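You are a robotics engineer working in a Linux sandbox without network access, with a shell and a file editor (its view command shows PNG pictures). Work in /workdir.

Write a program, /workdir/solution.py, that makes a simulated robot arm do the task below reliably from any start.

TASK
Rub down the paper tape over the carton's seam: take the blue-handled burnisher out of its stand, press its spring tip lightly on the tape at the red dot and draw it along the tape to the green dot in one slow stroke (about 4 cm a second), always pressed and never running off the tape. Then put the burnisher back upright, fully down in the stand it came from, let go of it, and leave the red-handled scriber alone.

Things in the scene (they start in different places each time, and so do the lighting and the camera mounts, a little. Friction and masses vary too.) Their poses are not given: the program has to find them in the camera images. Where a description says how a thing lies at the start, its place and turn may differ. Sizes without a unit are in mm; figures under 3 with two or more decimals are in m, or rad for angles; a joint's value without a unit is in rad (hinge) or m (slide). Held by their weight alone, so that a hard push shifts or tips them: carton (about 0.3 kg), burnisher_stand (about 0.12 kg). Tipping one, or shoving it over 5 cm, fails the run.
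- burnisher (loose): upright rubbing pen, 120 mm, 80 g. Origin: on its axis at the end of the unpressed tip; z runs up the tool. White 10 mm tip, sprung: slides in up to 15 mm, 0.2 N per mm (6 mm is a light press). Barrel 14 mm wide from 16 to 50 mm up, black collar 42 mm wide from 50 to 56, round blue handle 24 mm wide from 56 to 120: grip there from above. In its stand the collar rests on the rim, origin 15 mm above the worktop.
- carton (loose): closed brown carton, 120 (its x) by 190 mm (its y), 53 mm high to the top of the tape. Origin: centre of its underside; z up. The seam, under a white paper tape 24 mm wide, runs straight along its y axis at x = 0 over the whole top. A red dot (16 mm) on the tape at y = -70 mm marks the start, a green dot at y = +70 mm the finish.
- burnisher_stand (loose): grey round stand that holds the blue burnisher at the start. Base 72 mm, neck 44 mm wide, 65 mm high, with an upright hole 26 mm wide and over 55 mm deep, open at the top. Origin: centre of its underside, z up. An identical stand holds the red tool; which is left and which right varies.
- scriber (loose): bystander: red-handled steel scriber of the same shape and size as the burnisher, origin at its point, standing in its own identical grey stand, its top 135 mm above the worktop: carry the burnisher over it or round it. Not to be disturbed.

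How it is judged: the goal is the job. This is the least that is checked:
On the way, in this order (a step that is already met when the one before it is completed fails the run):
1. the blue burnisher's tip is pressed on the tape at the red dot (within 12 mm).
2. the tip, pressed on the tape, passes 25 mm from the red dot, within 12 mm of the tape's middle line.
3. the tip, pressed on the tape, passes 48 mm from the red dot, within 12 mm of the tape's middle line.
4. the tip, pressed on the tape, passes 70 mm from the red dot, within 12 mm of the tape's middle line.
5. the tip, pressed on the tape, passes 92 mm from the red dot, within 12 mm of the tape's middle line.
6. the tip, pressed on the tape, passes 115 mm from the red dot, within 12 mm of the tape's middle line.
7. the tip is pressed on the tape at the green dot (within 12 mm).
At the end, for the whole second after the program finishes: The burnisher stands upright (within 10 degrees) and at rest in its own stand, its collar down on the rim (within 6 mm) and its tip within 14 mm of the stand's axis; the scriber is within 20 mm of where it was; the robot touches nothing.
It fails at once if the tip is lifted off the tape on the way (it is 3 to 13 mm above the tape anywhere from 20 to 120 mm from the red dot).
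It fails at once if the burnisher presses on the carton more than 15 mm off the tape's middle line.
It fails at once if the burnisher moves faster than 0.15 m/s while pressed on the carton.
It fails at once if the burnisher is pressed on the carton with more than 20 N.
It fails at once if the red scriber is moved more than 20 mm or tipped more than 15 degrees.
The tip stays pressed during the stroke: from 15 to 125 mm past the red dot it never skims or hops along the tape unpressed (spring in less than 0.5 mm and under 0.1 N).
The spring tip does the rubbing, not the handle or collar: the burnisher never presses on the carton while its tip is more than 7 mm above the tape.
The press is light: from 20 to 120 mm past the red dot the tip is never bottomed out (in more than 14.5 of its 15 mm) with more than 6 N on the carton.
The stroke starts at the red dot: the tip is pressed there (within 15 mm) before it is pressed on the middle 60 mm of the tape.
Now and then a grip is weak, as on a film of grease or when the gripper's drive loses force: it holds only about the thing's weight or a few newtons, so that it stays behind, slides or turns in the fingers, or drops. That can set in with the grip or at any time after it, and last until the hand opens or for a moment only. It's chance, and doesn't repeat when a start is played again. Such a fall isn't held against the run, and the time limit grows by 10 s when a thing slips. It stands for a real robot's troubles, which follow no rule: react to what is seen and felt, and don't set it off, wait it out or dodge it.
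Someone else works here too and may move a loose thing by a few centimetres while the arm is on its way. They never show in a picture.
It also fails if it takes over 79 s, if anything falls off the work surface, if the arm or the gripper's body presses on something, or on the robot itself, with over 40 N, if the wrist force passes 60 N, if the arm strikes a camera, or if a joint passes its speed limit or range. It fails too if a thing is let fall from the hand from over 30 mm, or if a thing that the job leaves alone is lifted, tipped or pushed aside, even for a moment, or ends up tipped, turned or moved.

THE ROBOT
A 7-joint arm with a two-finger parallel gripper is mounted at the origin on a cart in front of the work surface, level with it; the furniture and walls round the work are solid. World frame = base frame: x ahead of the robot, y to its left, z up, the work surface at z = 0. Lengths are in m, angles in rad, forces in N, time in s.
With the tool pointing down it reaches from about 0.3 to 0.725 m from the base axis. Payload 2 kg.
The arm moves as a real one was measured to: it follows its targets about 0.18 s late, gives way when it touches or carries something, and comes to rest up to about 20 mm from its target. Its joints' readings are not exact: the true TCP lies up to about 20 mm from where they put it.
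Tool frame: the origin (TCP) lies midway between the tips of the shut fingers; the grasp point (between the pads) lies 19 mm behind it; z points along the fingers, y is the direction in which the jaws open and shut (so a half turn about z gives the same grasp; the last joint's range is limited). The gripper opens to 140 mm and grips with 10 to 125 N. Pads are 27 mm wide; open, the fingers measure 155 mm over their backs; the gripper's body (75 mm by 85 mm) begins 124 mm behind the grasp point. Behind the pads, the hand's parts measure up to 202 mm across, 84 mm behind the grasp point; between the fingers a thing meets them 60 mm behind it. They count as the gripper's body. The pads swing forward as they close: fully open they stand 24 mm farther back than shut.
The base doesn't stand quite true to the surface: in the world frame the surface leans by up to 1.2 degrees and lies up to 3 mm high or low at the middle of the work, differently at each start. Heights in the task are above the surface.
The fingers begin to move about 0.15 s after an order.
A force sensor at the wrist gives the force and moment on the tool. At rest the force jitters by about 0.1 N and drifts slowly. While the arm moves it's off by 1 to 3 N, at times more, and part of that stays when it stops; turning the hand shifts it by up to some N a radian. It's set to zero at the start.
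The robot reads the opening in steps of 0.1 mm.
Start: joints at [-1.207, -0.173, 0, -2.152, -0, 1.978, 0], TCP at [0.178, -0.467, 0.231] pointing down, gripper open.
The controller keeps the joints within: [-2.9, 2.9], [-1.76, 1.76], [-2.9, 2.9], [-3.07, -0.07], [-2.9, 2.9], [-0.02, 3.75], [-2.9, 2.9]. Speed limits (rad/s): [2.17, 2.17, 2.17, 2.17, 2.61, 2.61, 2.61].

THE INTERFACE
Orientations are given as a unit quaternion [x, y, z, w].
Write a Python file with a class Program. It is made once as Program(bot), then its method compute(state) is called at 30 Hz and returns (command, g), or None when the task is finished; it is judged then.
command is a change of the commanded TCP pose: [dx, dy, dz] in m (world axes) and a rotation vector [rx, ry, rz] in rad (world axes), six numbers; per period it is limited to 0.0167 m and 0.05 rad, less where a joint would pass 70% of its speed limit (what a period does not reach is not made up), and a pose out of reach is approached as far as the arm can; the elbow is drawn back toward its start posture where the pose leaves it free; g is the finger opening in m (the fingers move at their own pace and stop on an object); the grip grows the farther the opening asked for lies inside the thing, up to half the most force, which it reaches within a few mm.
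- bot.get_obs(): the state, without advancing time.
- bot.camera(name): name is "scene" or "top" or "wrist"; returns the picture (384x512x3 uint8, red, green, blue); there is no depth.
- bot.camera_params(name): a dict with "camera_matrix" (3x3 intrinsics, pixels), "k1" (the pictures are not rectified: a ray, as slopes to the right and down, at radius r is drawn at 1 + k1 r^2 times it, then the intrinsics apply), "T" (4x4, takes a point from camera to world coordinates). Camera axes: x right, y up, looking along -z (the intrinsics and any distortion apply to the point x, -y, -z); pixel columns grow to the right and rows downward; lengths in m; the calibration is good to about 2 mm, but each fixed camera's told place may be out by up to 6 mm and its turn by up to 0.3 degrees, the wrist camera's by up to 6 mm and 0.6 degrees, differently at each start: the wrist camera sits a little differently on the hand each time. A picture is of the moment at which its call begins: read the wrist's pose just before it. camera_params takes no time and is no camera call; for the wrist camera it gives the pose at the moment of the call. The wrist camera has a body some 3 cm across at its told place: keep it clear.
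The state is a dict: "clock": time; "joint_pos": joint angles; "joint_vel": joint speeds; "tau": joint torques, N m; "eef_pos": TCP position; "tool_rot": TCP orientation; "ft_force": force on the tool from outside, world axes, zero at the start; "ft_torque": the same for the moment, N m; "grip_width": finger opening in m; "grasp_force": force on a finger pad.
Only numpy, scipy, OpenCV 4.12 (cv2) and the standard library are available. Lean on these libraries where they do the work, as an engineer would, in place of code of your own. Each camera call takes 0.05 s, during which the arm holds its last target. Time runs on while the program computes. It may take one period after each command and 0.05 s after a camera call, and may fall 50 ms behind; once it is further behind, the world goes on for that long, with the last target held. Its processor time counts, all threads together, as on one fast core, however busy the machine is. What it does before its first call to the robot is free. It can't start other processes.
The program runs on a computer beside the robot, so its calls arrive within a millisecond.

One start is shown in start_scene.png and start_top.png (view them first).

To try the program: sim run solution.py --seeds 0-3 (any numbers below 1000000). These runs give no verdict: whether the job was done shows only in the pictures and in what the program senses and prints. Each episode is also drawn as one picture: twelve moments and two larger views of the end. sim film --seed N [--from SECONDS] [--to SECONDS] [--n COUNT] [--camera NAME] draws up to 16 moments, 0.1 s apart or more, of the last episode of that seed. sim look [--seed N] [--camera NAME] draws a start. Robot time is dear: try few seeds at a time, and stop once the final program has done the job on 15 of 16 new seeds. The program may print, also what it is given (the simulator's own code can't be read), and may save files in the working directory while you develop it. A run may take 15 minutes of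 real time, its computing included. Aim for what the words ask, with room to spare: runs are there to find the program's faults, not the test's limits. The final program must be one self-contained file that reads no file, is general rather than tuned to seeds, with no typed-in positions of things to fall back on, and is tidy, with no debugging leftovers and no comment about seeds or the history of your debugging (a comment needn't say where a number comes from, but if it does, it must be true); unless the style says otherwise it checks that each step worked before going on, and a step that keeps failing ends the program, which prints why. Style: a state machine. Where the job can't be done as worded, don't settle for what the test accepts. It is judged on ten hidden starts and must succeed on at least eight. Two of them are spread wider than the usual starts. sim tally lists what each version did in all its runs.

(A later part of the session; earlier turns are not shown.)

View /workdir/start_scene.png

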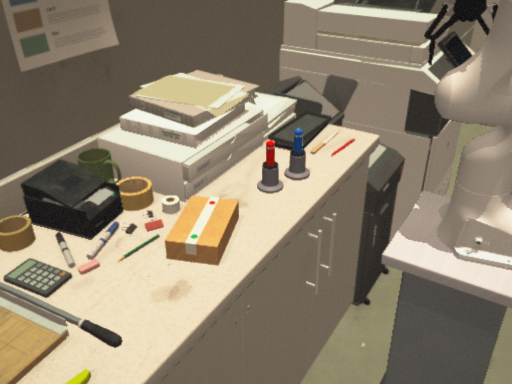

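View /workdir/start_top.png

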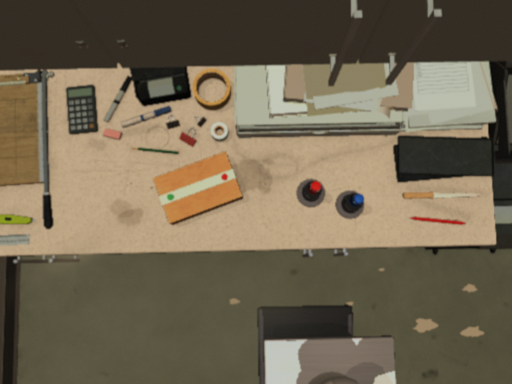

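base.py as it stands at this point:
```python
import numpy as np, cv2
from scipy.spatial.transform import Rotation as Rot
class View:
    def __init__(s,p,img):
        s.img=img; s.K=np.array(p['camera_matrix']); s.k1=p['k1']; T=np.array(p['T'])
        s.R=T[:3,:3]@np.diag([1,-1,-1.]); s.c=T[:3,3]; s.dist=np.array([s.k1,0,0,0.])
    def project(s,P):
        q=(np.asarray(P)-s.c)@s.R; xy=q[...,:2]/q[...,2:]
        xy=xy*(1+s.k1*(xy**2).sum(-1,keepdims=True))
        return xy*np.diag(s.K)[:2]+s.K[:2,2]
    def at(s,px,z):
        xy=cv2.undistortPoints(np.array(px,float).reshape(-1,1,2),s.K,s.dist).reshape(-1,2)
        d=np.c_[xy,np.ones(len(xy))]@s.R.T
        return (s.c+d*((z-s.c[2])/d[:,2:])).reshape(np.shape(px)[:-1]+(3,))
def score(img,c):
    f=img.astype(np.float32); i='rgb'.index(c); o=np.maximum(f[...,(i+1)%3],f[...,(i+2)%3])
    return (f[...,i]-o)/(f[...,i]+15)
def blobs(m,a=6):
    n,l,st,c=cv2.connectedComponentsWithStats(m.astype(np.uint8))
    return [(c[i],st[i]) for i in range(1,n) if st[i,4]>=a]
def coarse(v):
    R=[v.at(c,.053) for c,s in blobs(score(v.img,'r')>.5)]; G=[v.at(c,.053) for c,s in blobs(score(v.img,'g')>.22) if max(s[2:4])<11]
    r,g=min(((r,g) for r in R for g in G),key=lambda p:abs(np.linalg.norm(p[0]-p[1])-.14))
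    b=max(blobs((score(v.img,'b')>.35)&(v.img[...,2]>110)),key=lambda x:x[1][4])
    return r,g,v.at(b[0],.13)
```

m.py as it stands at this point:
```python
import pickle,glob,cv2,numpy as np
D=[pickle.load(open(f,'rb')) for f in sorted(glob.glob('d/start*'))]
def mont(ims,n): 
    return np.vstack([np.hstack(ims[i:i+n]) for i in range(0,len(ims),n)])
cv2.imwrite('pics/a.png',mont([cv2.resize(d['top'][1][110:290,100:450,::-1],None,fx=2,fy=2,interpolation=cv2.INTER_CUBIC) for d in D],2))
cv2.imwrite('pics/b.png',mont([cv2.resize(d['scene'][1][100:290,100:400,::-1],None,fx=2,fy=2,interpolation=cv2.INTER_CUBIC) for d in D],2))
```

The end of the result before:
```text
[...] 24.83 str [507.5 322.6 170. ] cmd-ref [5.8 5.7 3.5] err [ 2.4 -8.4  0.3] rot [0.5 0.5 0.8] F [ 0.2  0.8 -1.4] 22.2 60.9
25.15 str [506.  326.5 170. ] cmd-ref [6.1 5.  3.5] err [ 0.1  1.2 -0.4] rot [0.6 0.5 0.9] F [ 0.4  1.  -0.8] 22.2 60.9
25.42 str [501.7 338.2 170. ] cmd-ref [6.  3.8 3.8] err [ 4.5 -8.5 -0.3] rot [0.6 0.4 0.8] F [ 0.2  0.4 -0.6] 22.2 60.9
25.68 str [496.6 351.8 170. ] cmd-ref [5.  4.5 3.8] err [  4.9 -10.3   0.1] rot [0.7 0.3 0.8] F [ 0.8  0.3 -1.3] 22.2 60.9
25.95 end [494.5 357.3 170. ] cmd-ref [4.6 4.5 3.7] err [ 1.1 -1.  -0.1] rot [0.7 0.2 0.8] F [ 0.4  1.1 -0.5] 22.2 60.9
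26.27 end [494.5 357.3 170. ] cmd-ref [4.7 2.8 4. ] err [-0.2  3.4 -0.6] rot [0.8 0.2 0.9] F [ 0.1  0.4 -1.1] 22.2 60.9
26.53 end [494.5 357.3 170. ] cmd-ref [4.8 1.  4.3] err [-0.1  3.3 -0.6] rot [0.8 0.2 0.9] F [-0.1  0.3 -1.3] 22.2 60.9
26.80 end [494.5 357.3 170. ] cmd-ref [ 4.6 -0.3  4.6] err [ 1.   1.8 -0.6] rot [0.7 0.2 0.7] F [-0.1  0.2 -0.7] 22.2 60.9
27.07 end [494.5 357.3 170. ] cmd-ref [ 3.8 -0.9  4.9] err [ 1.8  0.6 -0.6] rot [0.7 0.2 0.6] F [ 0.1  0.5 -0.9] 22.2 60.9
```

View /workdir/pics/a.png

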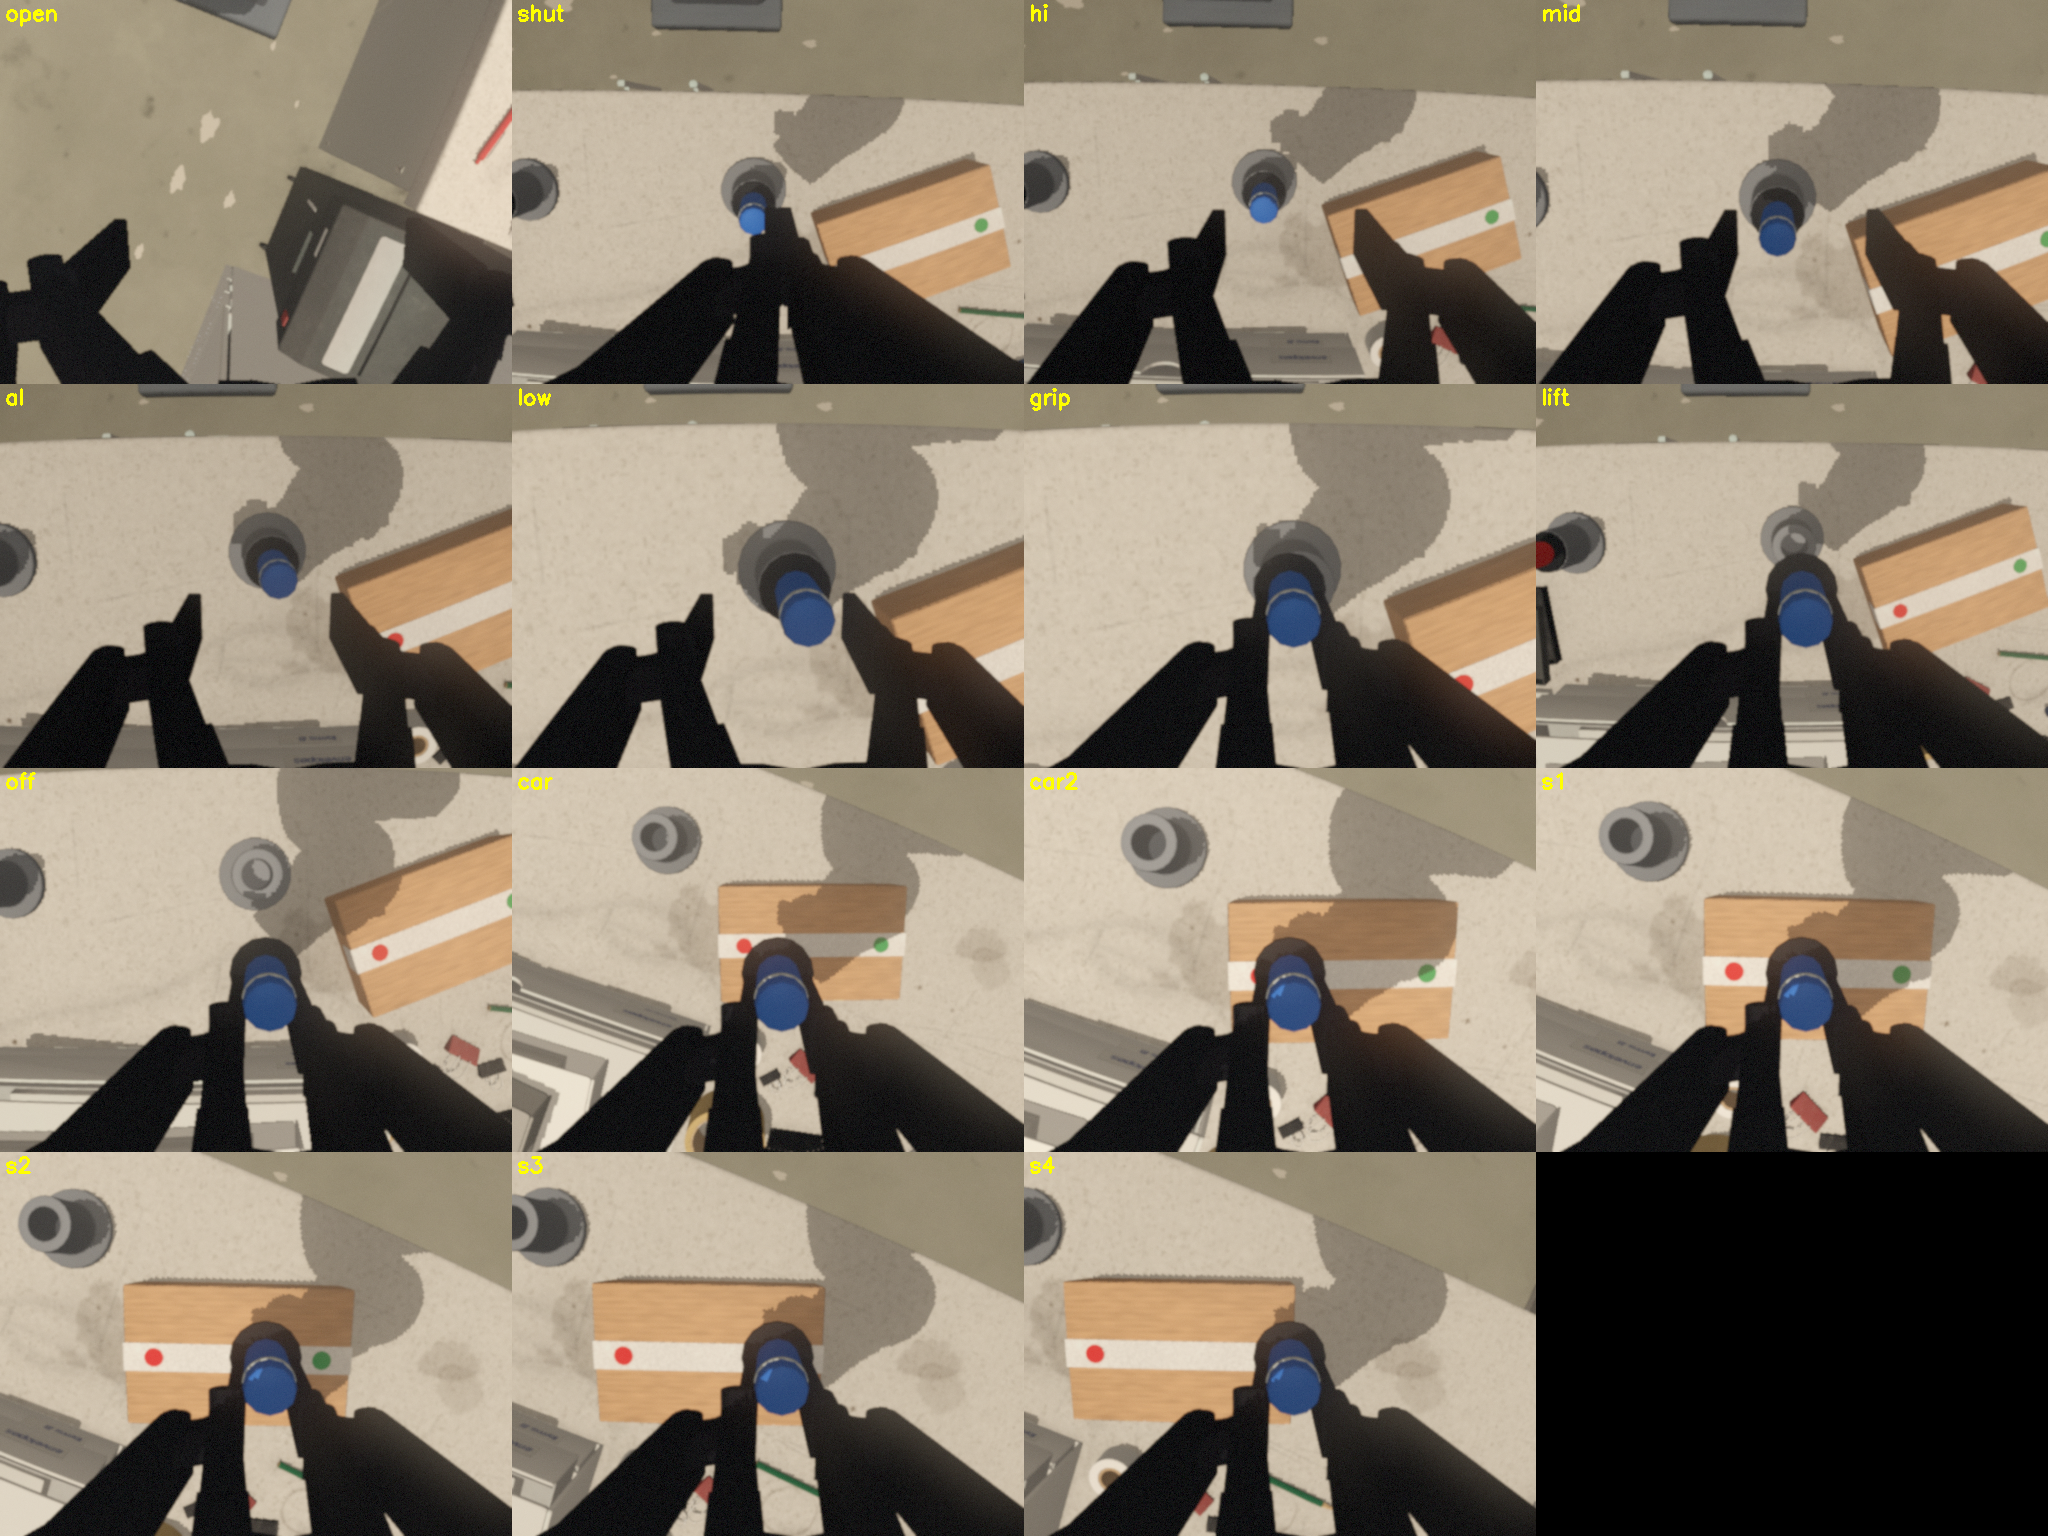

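```bash
cd /workdir; python3 - <<'E'
s=open('probe2.py').read()
i=s.index("        s.g=0\n")
s=s[:i]+'''        s.g=.14
        R=Rot.from_euler('y',-1.35)*D
        yield from s.move([.42,-.25,.4],D,1.8,0,0,'go')
        yield from s.move([.5,-.25,.55],R,2,.7,0,'go'); s.snap('a')
        yield from s.move([.52,-.08,.55],R,1,.7,0,'go'); s.snap('b')
        yield from s.move([.52,.1,.55],R,1,.7,0,'go'); s.snap('c')
        yield from s.move([.5,.3,.55],R,1,.7,0,'go'); s.snap('d')
        yield from s.move([.45,.42,.55],R,1,.7,0,'go'); s.snap('e')
'''
open('probe3.py','w').write(s.replace('d/p2_','d/p3_'))
E
sim run probe3.py --seeds 2; cat > m4.py <<'E'
import pickle,glob,cv2,numpy as np
log,pics=pickle.load(open(sorted(glob.glob('d/p3*'))[-1],'rb'))
ims=[p[-1][...,::-1] for p in pics[1:]]+[pickle.load(open(sorted(glob.glob('d/start*'))[0],'rb'))['top'][1][...,::-1]]
cv2.imwrite('pics/a.png',np.vstack([np.hstack(ims[i:i+3]) for i in (0,3)]))
E
python3 m4.py
```

View /workdir/pics/a.png

```text
seed 2: ran (12.95 s)
  peaks (forces smoothed over 0.04 s; joint_speed as a share of its limit): {'wrist_N': 1.97, 'joint_speed': 0.43}
  printed:
    [0.51473276 0.15576275 0.053     ] [0.560668   0.28842079 0.053     ] [ 0.53186326 -0.00189743  0.13      ]
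seed 2 drawn, picture: /workdir/pics/film_11_2.png
1 run
```

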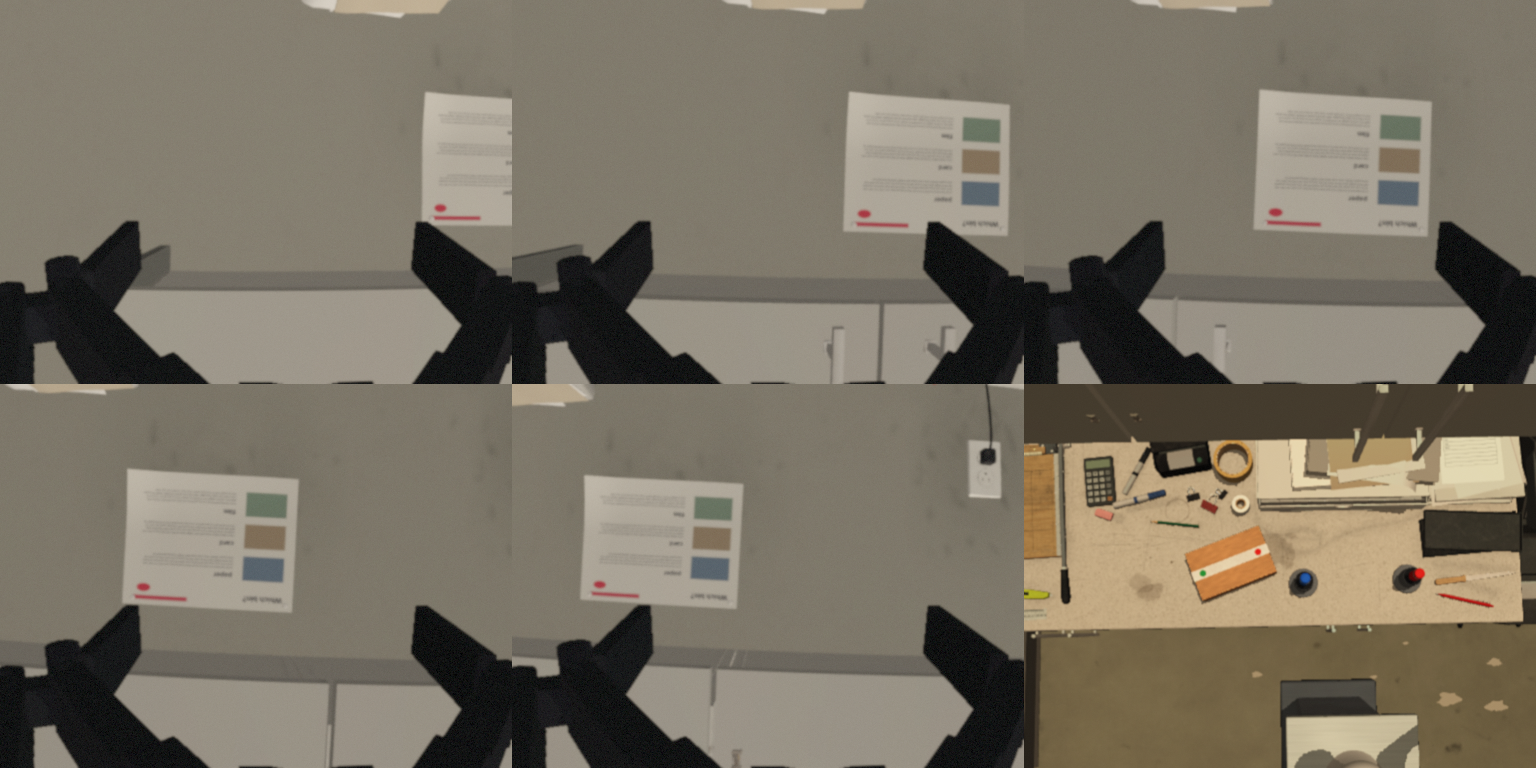

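```bash
cd /workdir; cat > m5.py <<'E'
from base import *
import pickle,glob
np.set_printoptions(precision=3,suppress=True)
log,pics=pickle.load(open(sorted(glob.glob('d/p3*'))[-1],'rb'))
V=[View(*p[3:]) for p in pics[1:]]; T=View(*pickle.load(open(sorted(glob.glob('d/start*'))[0],'rb'))['top'])
def tri(*o):
    A=0;b=0
    for v,p in o:
        d=v.at(p,0)-v.c; d/=np.linalg.norm(d); M=np.eye(3)-np.outer(d,d); A=A+M; b=b+M@v.c
    return np.linalg.solve(A,b)
print('door gap bottom',tri((V[1],(882-512,304)),(V[2],(1176-1024,299))))
print('gap2',tri((V[3],(332,681-384)),(V[4],(714-512,669-384))))
print('handle2 bottom',tri((V[1],(950-512,327)),(V[2],(1220-1024,326))), tri((V[1],(950-512,327)),(T,(1357-1024,430-384))))
print('handle1 bottom', tri((V[1],(838-512,327)),(T,(1419-1024,430-384))))
print([v.c for v in V]); print(pics[1][2]['joint_pos'],pics[1][2]['eef_pos'])
for z in (.5,.55,.6): print(T.at((200,57),z))
# panda FK
def fk(q):
    a=[0,0,0,.0825,-.0825,0,.088];d=[.333,0,.316,0,.384,0,0];al=[0,-1,1,1,-1,1,1];M=np.eye(4)
    for i in range(7):
        A=np.eye(4);A[:3,:3]=Rot.from_euler('XZ',[al[i]*np.pi/2,q[i]]).as_matrix();A[:3,3]=Rot.from_euler('x',al[i]*np.pi/2).apply([a[i],0,d[i]]);M=M@A
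    return M
for p in pics[:3]:
    M=fk(p[2]['joint_pos']); print(np.linalg.inv(M)@np.r_[p[2]['eef_pos'],1], (Rot.from_matrix(M[:3,:3]).inv()*Rot.from_quat(p[2]['tool_rot'])).as_rotvec())
    R=Rot.from_quat(p[2]['tool_rot']); print(R.inv().apply(p[3]['T'][:3,3]-p[2]['eef_pos']))
E
python3 m5.py
```

```text
door gap bottom [0.635 0.007 0.62 ]
gap2 [0.628 0.36  0.625]
handle2 bottom [0.597 0.049 0.63 ] [0.629 0.064 0.639]
handle1 bottom [ 0.63  -0.026  0.636]
[array([ 0.269, -0.265,  0.532]), array([ 0.291, -0.095,  0.532]), array([0.289, 0.089, 0.532]), array([0.266, 0.289, 0.528]), array([0.216, 0.406, 0.526])]
[-0.216 -0.858 -0.366 -2.558  1.055  2.72  -1.405] [ 0.503 -0.253  0.545]
[0.664 0.255 0.5  ]
[0.647 0.249 0.55 ]
[0.63  0.244 0.6  ]
[ 0.    -0.     0.351  1.   ] [ 0.  0. -0.]
[-0.069  0.012 -0.224]
[ 0.    -0.     0.351  1.   ] [0. 0. 0.]
[-0.069  0.012 -0.224]
[-0.    -0.     0.351  1.   ] [ 0. -0.  0.]
[-0.069  0.012 -0.224]
```

```bash
cd /workdir; cat > kin.py <<'E'
import numpy as np
from scipy.spatial.transform import Rotation as Rot
a=[0,0,0,.0825,-.0825,0,.088];d=[.333,0,.316,0,.384,0,.351];al=np.array([0,-1,1,1,-1,1,1])*np.pi/2
def fkj(q):
    M=np.eye(4);Z=[];O=[]
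    for i in range(7):
        c,s,ca,sa=np.cos(q[i]),np.sin(q[i]),np.cos(al[i]),np.sin(al[i])
        M=M@np.array([[c,-s,0,a[i]],[s*ca,c*ca,-sa,-sa*d[i]],[s*sa,c*sa,ca,ca*d[i]],[0,0,0,1]]);Z.append(M[:3,2]);O.append(M[:3,3])
    Z=np.array(Z);O=np.array(O)
    return M,np.vstack([np.cross(Z,M[:3,3]-O).T,Z.T])
def ik(p,R,q,n=4,null=0):
    for _ in range(n):
        M,J=fkj(q); e=np.r_[p-M[:3,3],(R*Rot.from_matrix(M[:3,:3]).inv()).as_rotvec()]
        P=np.linalg.pinv(J); q=q+P@e+null*(np.eye(7)-P@J)@(np.array([-1.207,-.173,0,-2.152,0,1.978,0])-q)
    return q
E
cat > m6.py <<'E'
from kin import *
import pickle,glob,cv2
log,pics=pickle.load(open(sorted(glob.glob('d/p2*'))[-1],'rb'))
t=np.array([l[0]['clock'] for l in log]);q=np.array([l[0]['joint_pos'] for l in log]);
qc=np.array([ik(l[1],Rot.from_quat(l[4]),l[0]['joint_pos']) for l in log])
print(q[[0,100,300,600,-1]].round(2))
H=200;im=np.full((7*H,1900,3),255,np.uint8)
for j in range(7):
    e=np.interp(t-.18,t,qc[:,j])-q[:,j]; v=np.gradient(q[:,j],t)
    cv2.line(im,(0,j*H+100),(1900,j*H+100),(200,200,200));cv2.line(im,(0,j*H),(1900,j*H),(0,0,0))
    for y,c in ((e/.02,(255,0,0)),(v/.3,(0,0,255))):
        cv2.polylines(im,[np.c_[t*68,j*H+100-np.clip(y,-1,1)*100].astype(np.int32)],False,c)
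cv2.imwrite('pics/a.png',im)
E
python3 m6.py
```

View /workdir/pics/a.png

```text
[[-1.21 -0.17 -0.   -2.15  0.    1.98 -0.  ]
 [-0.18 -0.25  0.39 -2.19  0.11  1.95  0.14]
 [ 0.15  0.01  0.04 -2.31  0.01  2.31  0.19]
 [ 0.33  0.13  0.06 -1.92  0.    2.04  0.05]
 [ 0.57  0.2   0.05 -1.85  0.    2.06  0.25]]
```

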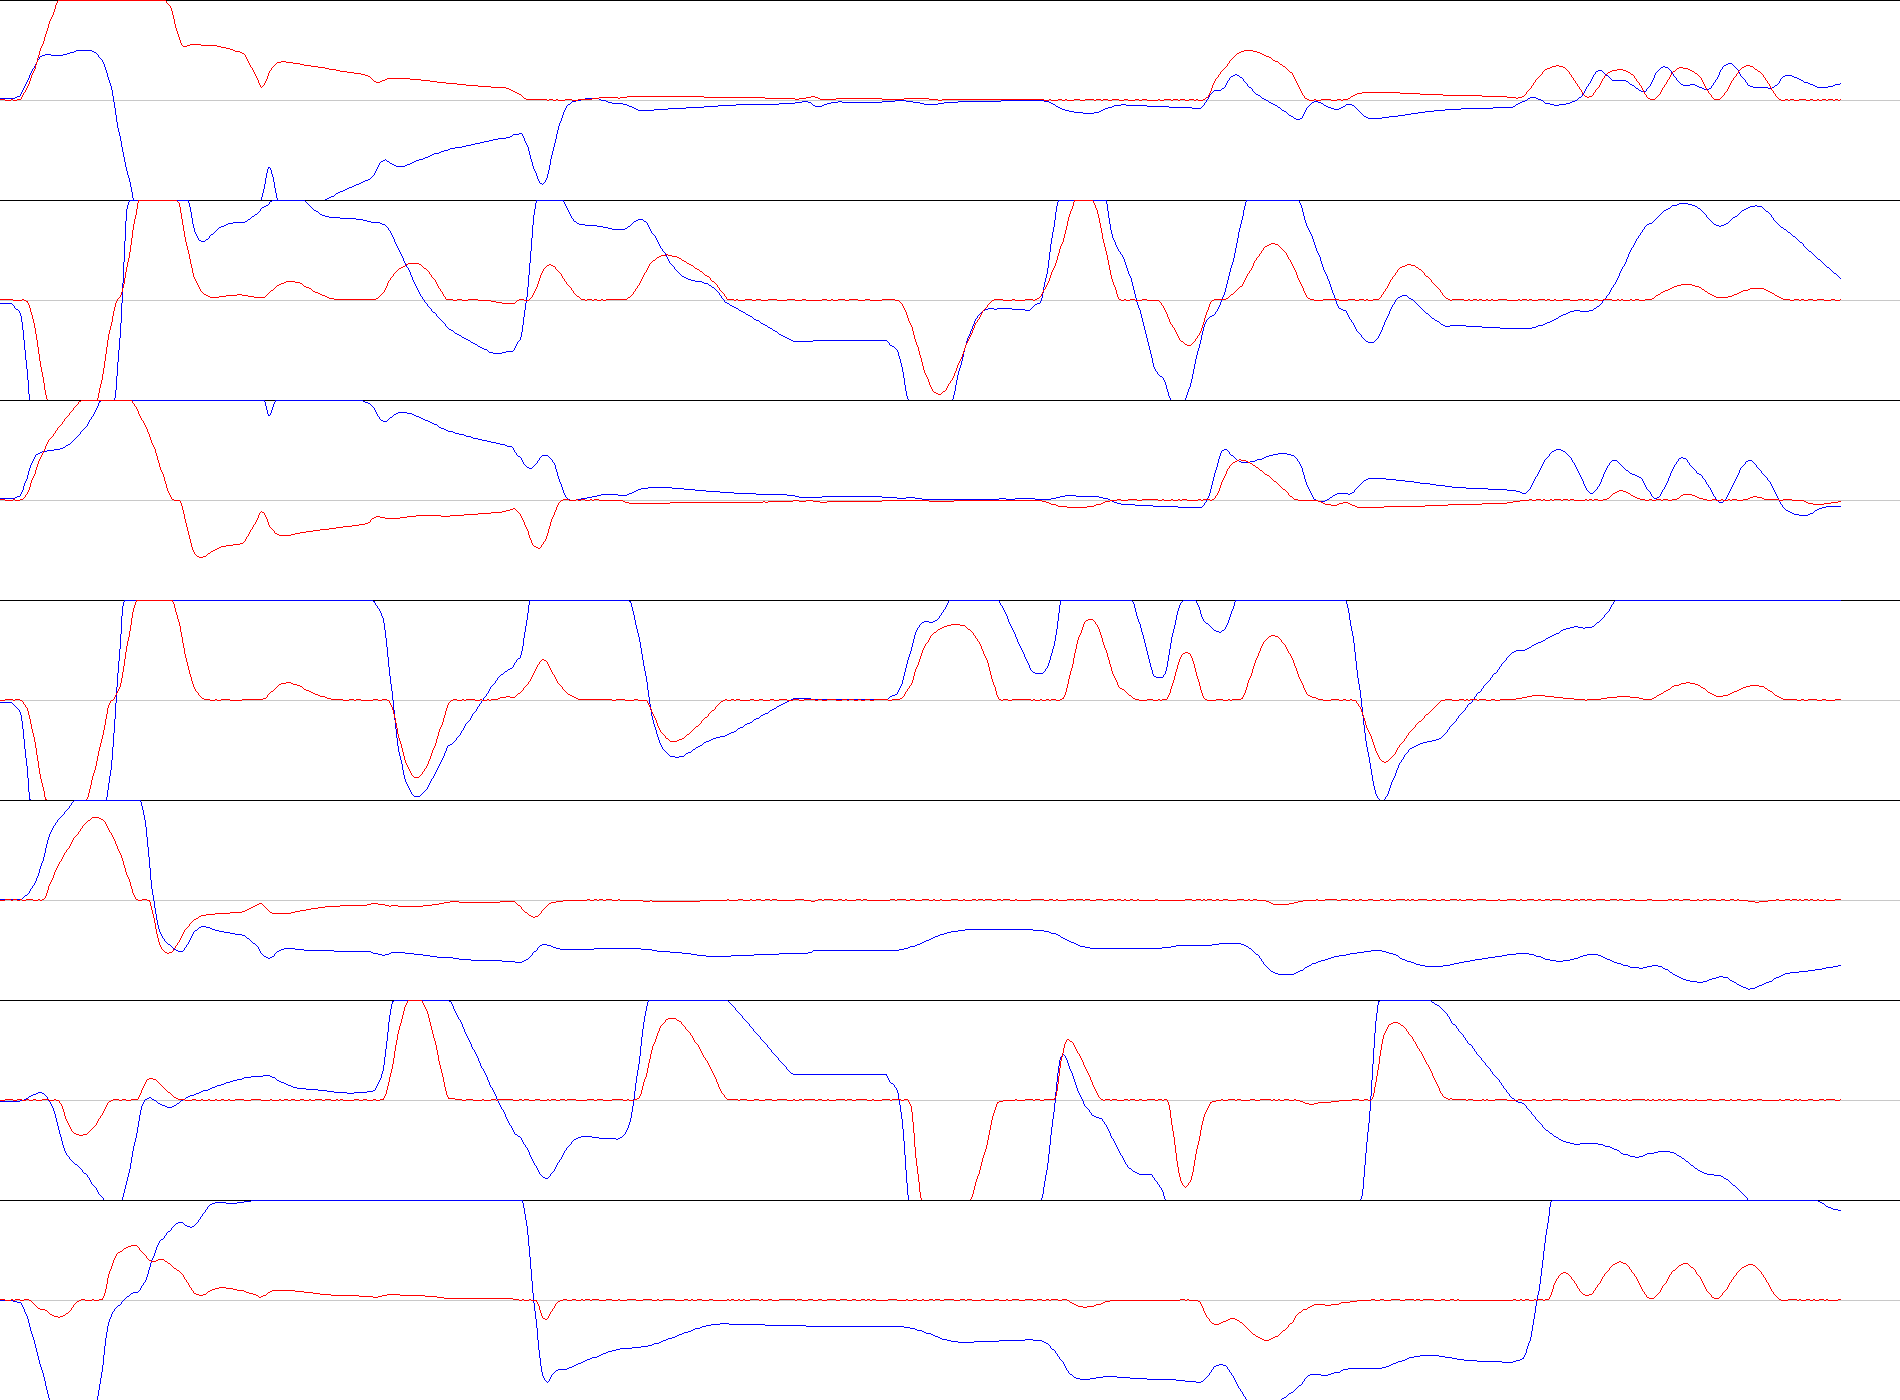

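```bash
cd /workdir; cat > m7.py <<'E'
exec(open('m6.py').read().split('H=200')[0])
from scipy.optimize import least_squares
dt=.004;T=np.arange(0,t[-1],dt); ix=np.searchsorted(t,T,'right')-1
def sim(p,j):
    dl,tau,m,b,off=p; u=np.interp(T-dl,T,qc[ix,j]); x=q[0,j];v=0;o=[]
    for k in u.tolist():
        f=k-x+off; w=m*v+dt*f
        v=(max(abs(w)-dt*b,0)*(1 if w>0 else -1))/(m+dt*tau); x+=v*dt;o.append(x)
    return (np.interp(t,T,o)-q[:,j])[(t>8)]
for j in (1,3,5,6):
    r=least_squares(sim,[.05,.12,.003,.015,0],args=(j,),bounds=([0,.01,1e-4,0,-.05],[.3,.4,.1,.1,.05]),x_scale=[.01,.01,.001,.001,.001]);print(j,r.x.round(4),r.fun.std())
E
python3 m7.py
```

```text
[[-1.21 -0.17 -0.   -2.15  0.    1.98 -0.  ]
 [-0.18 -0.25  0.39 -2.19  0.11  1.95  0.14]
 [ 0.15  0.01  0.04 -2.31  0.01  2.31  0.19]
 [ 0.33  0.13  0.06 -1.92  0.    2.04  0.05]
 [ 0.57  0.2   0.05 -1.85  0.    2.06  0.25]]
1 [ 0.012   0.2441  0.0354  0.0058 -0.0004] 0.007995541707673675
3 [ 0.      0.1956  0.0197  0.019  -0.0097] 0.007114457422478375
5 [1.40e-01 6.35e-02 1.00e-04 2.65e-02 1.11e-02] 0.006148055324826203
6 [ 0.12    0.1004  0.0035  0.02   -0.0059] 0.0008817854633777908
```

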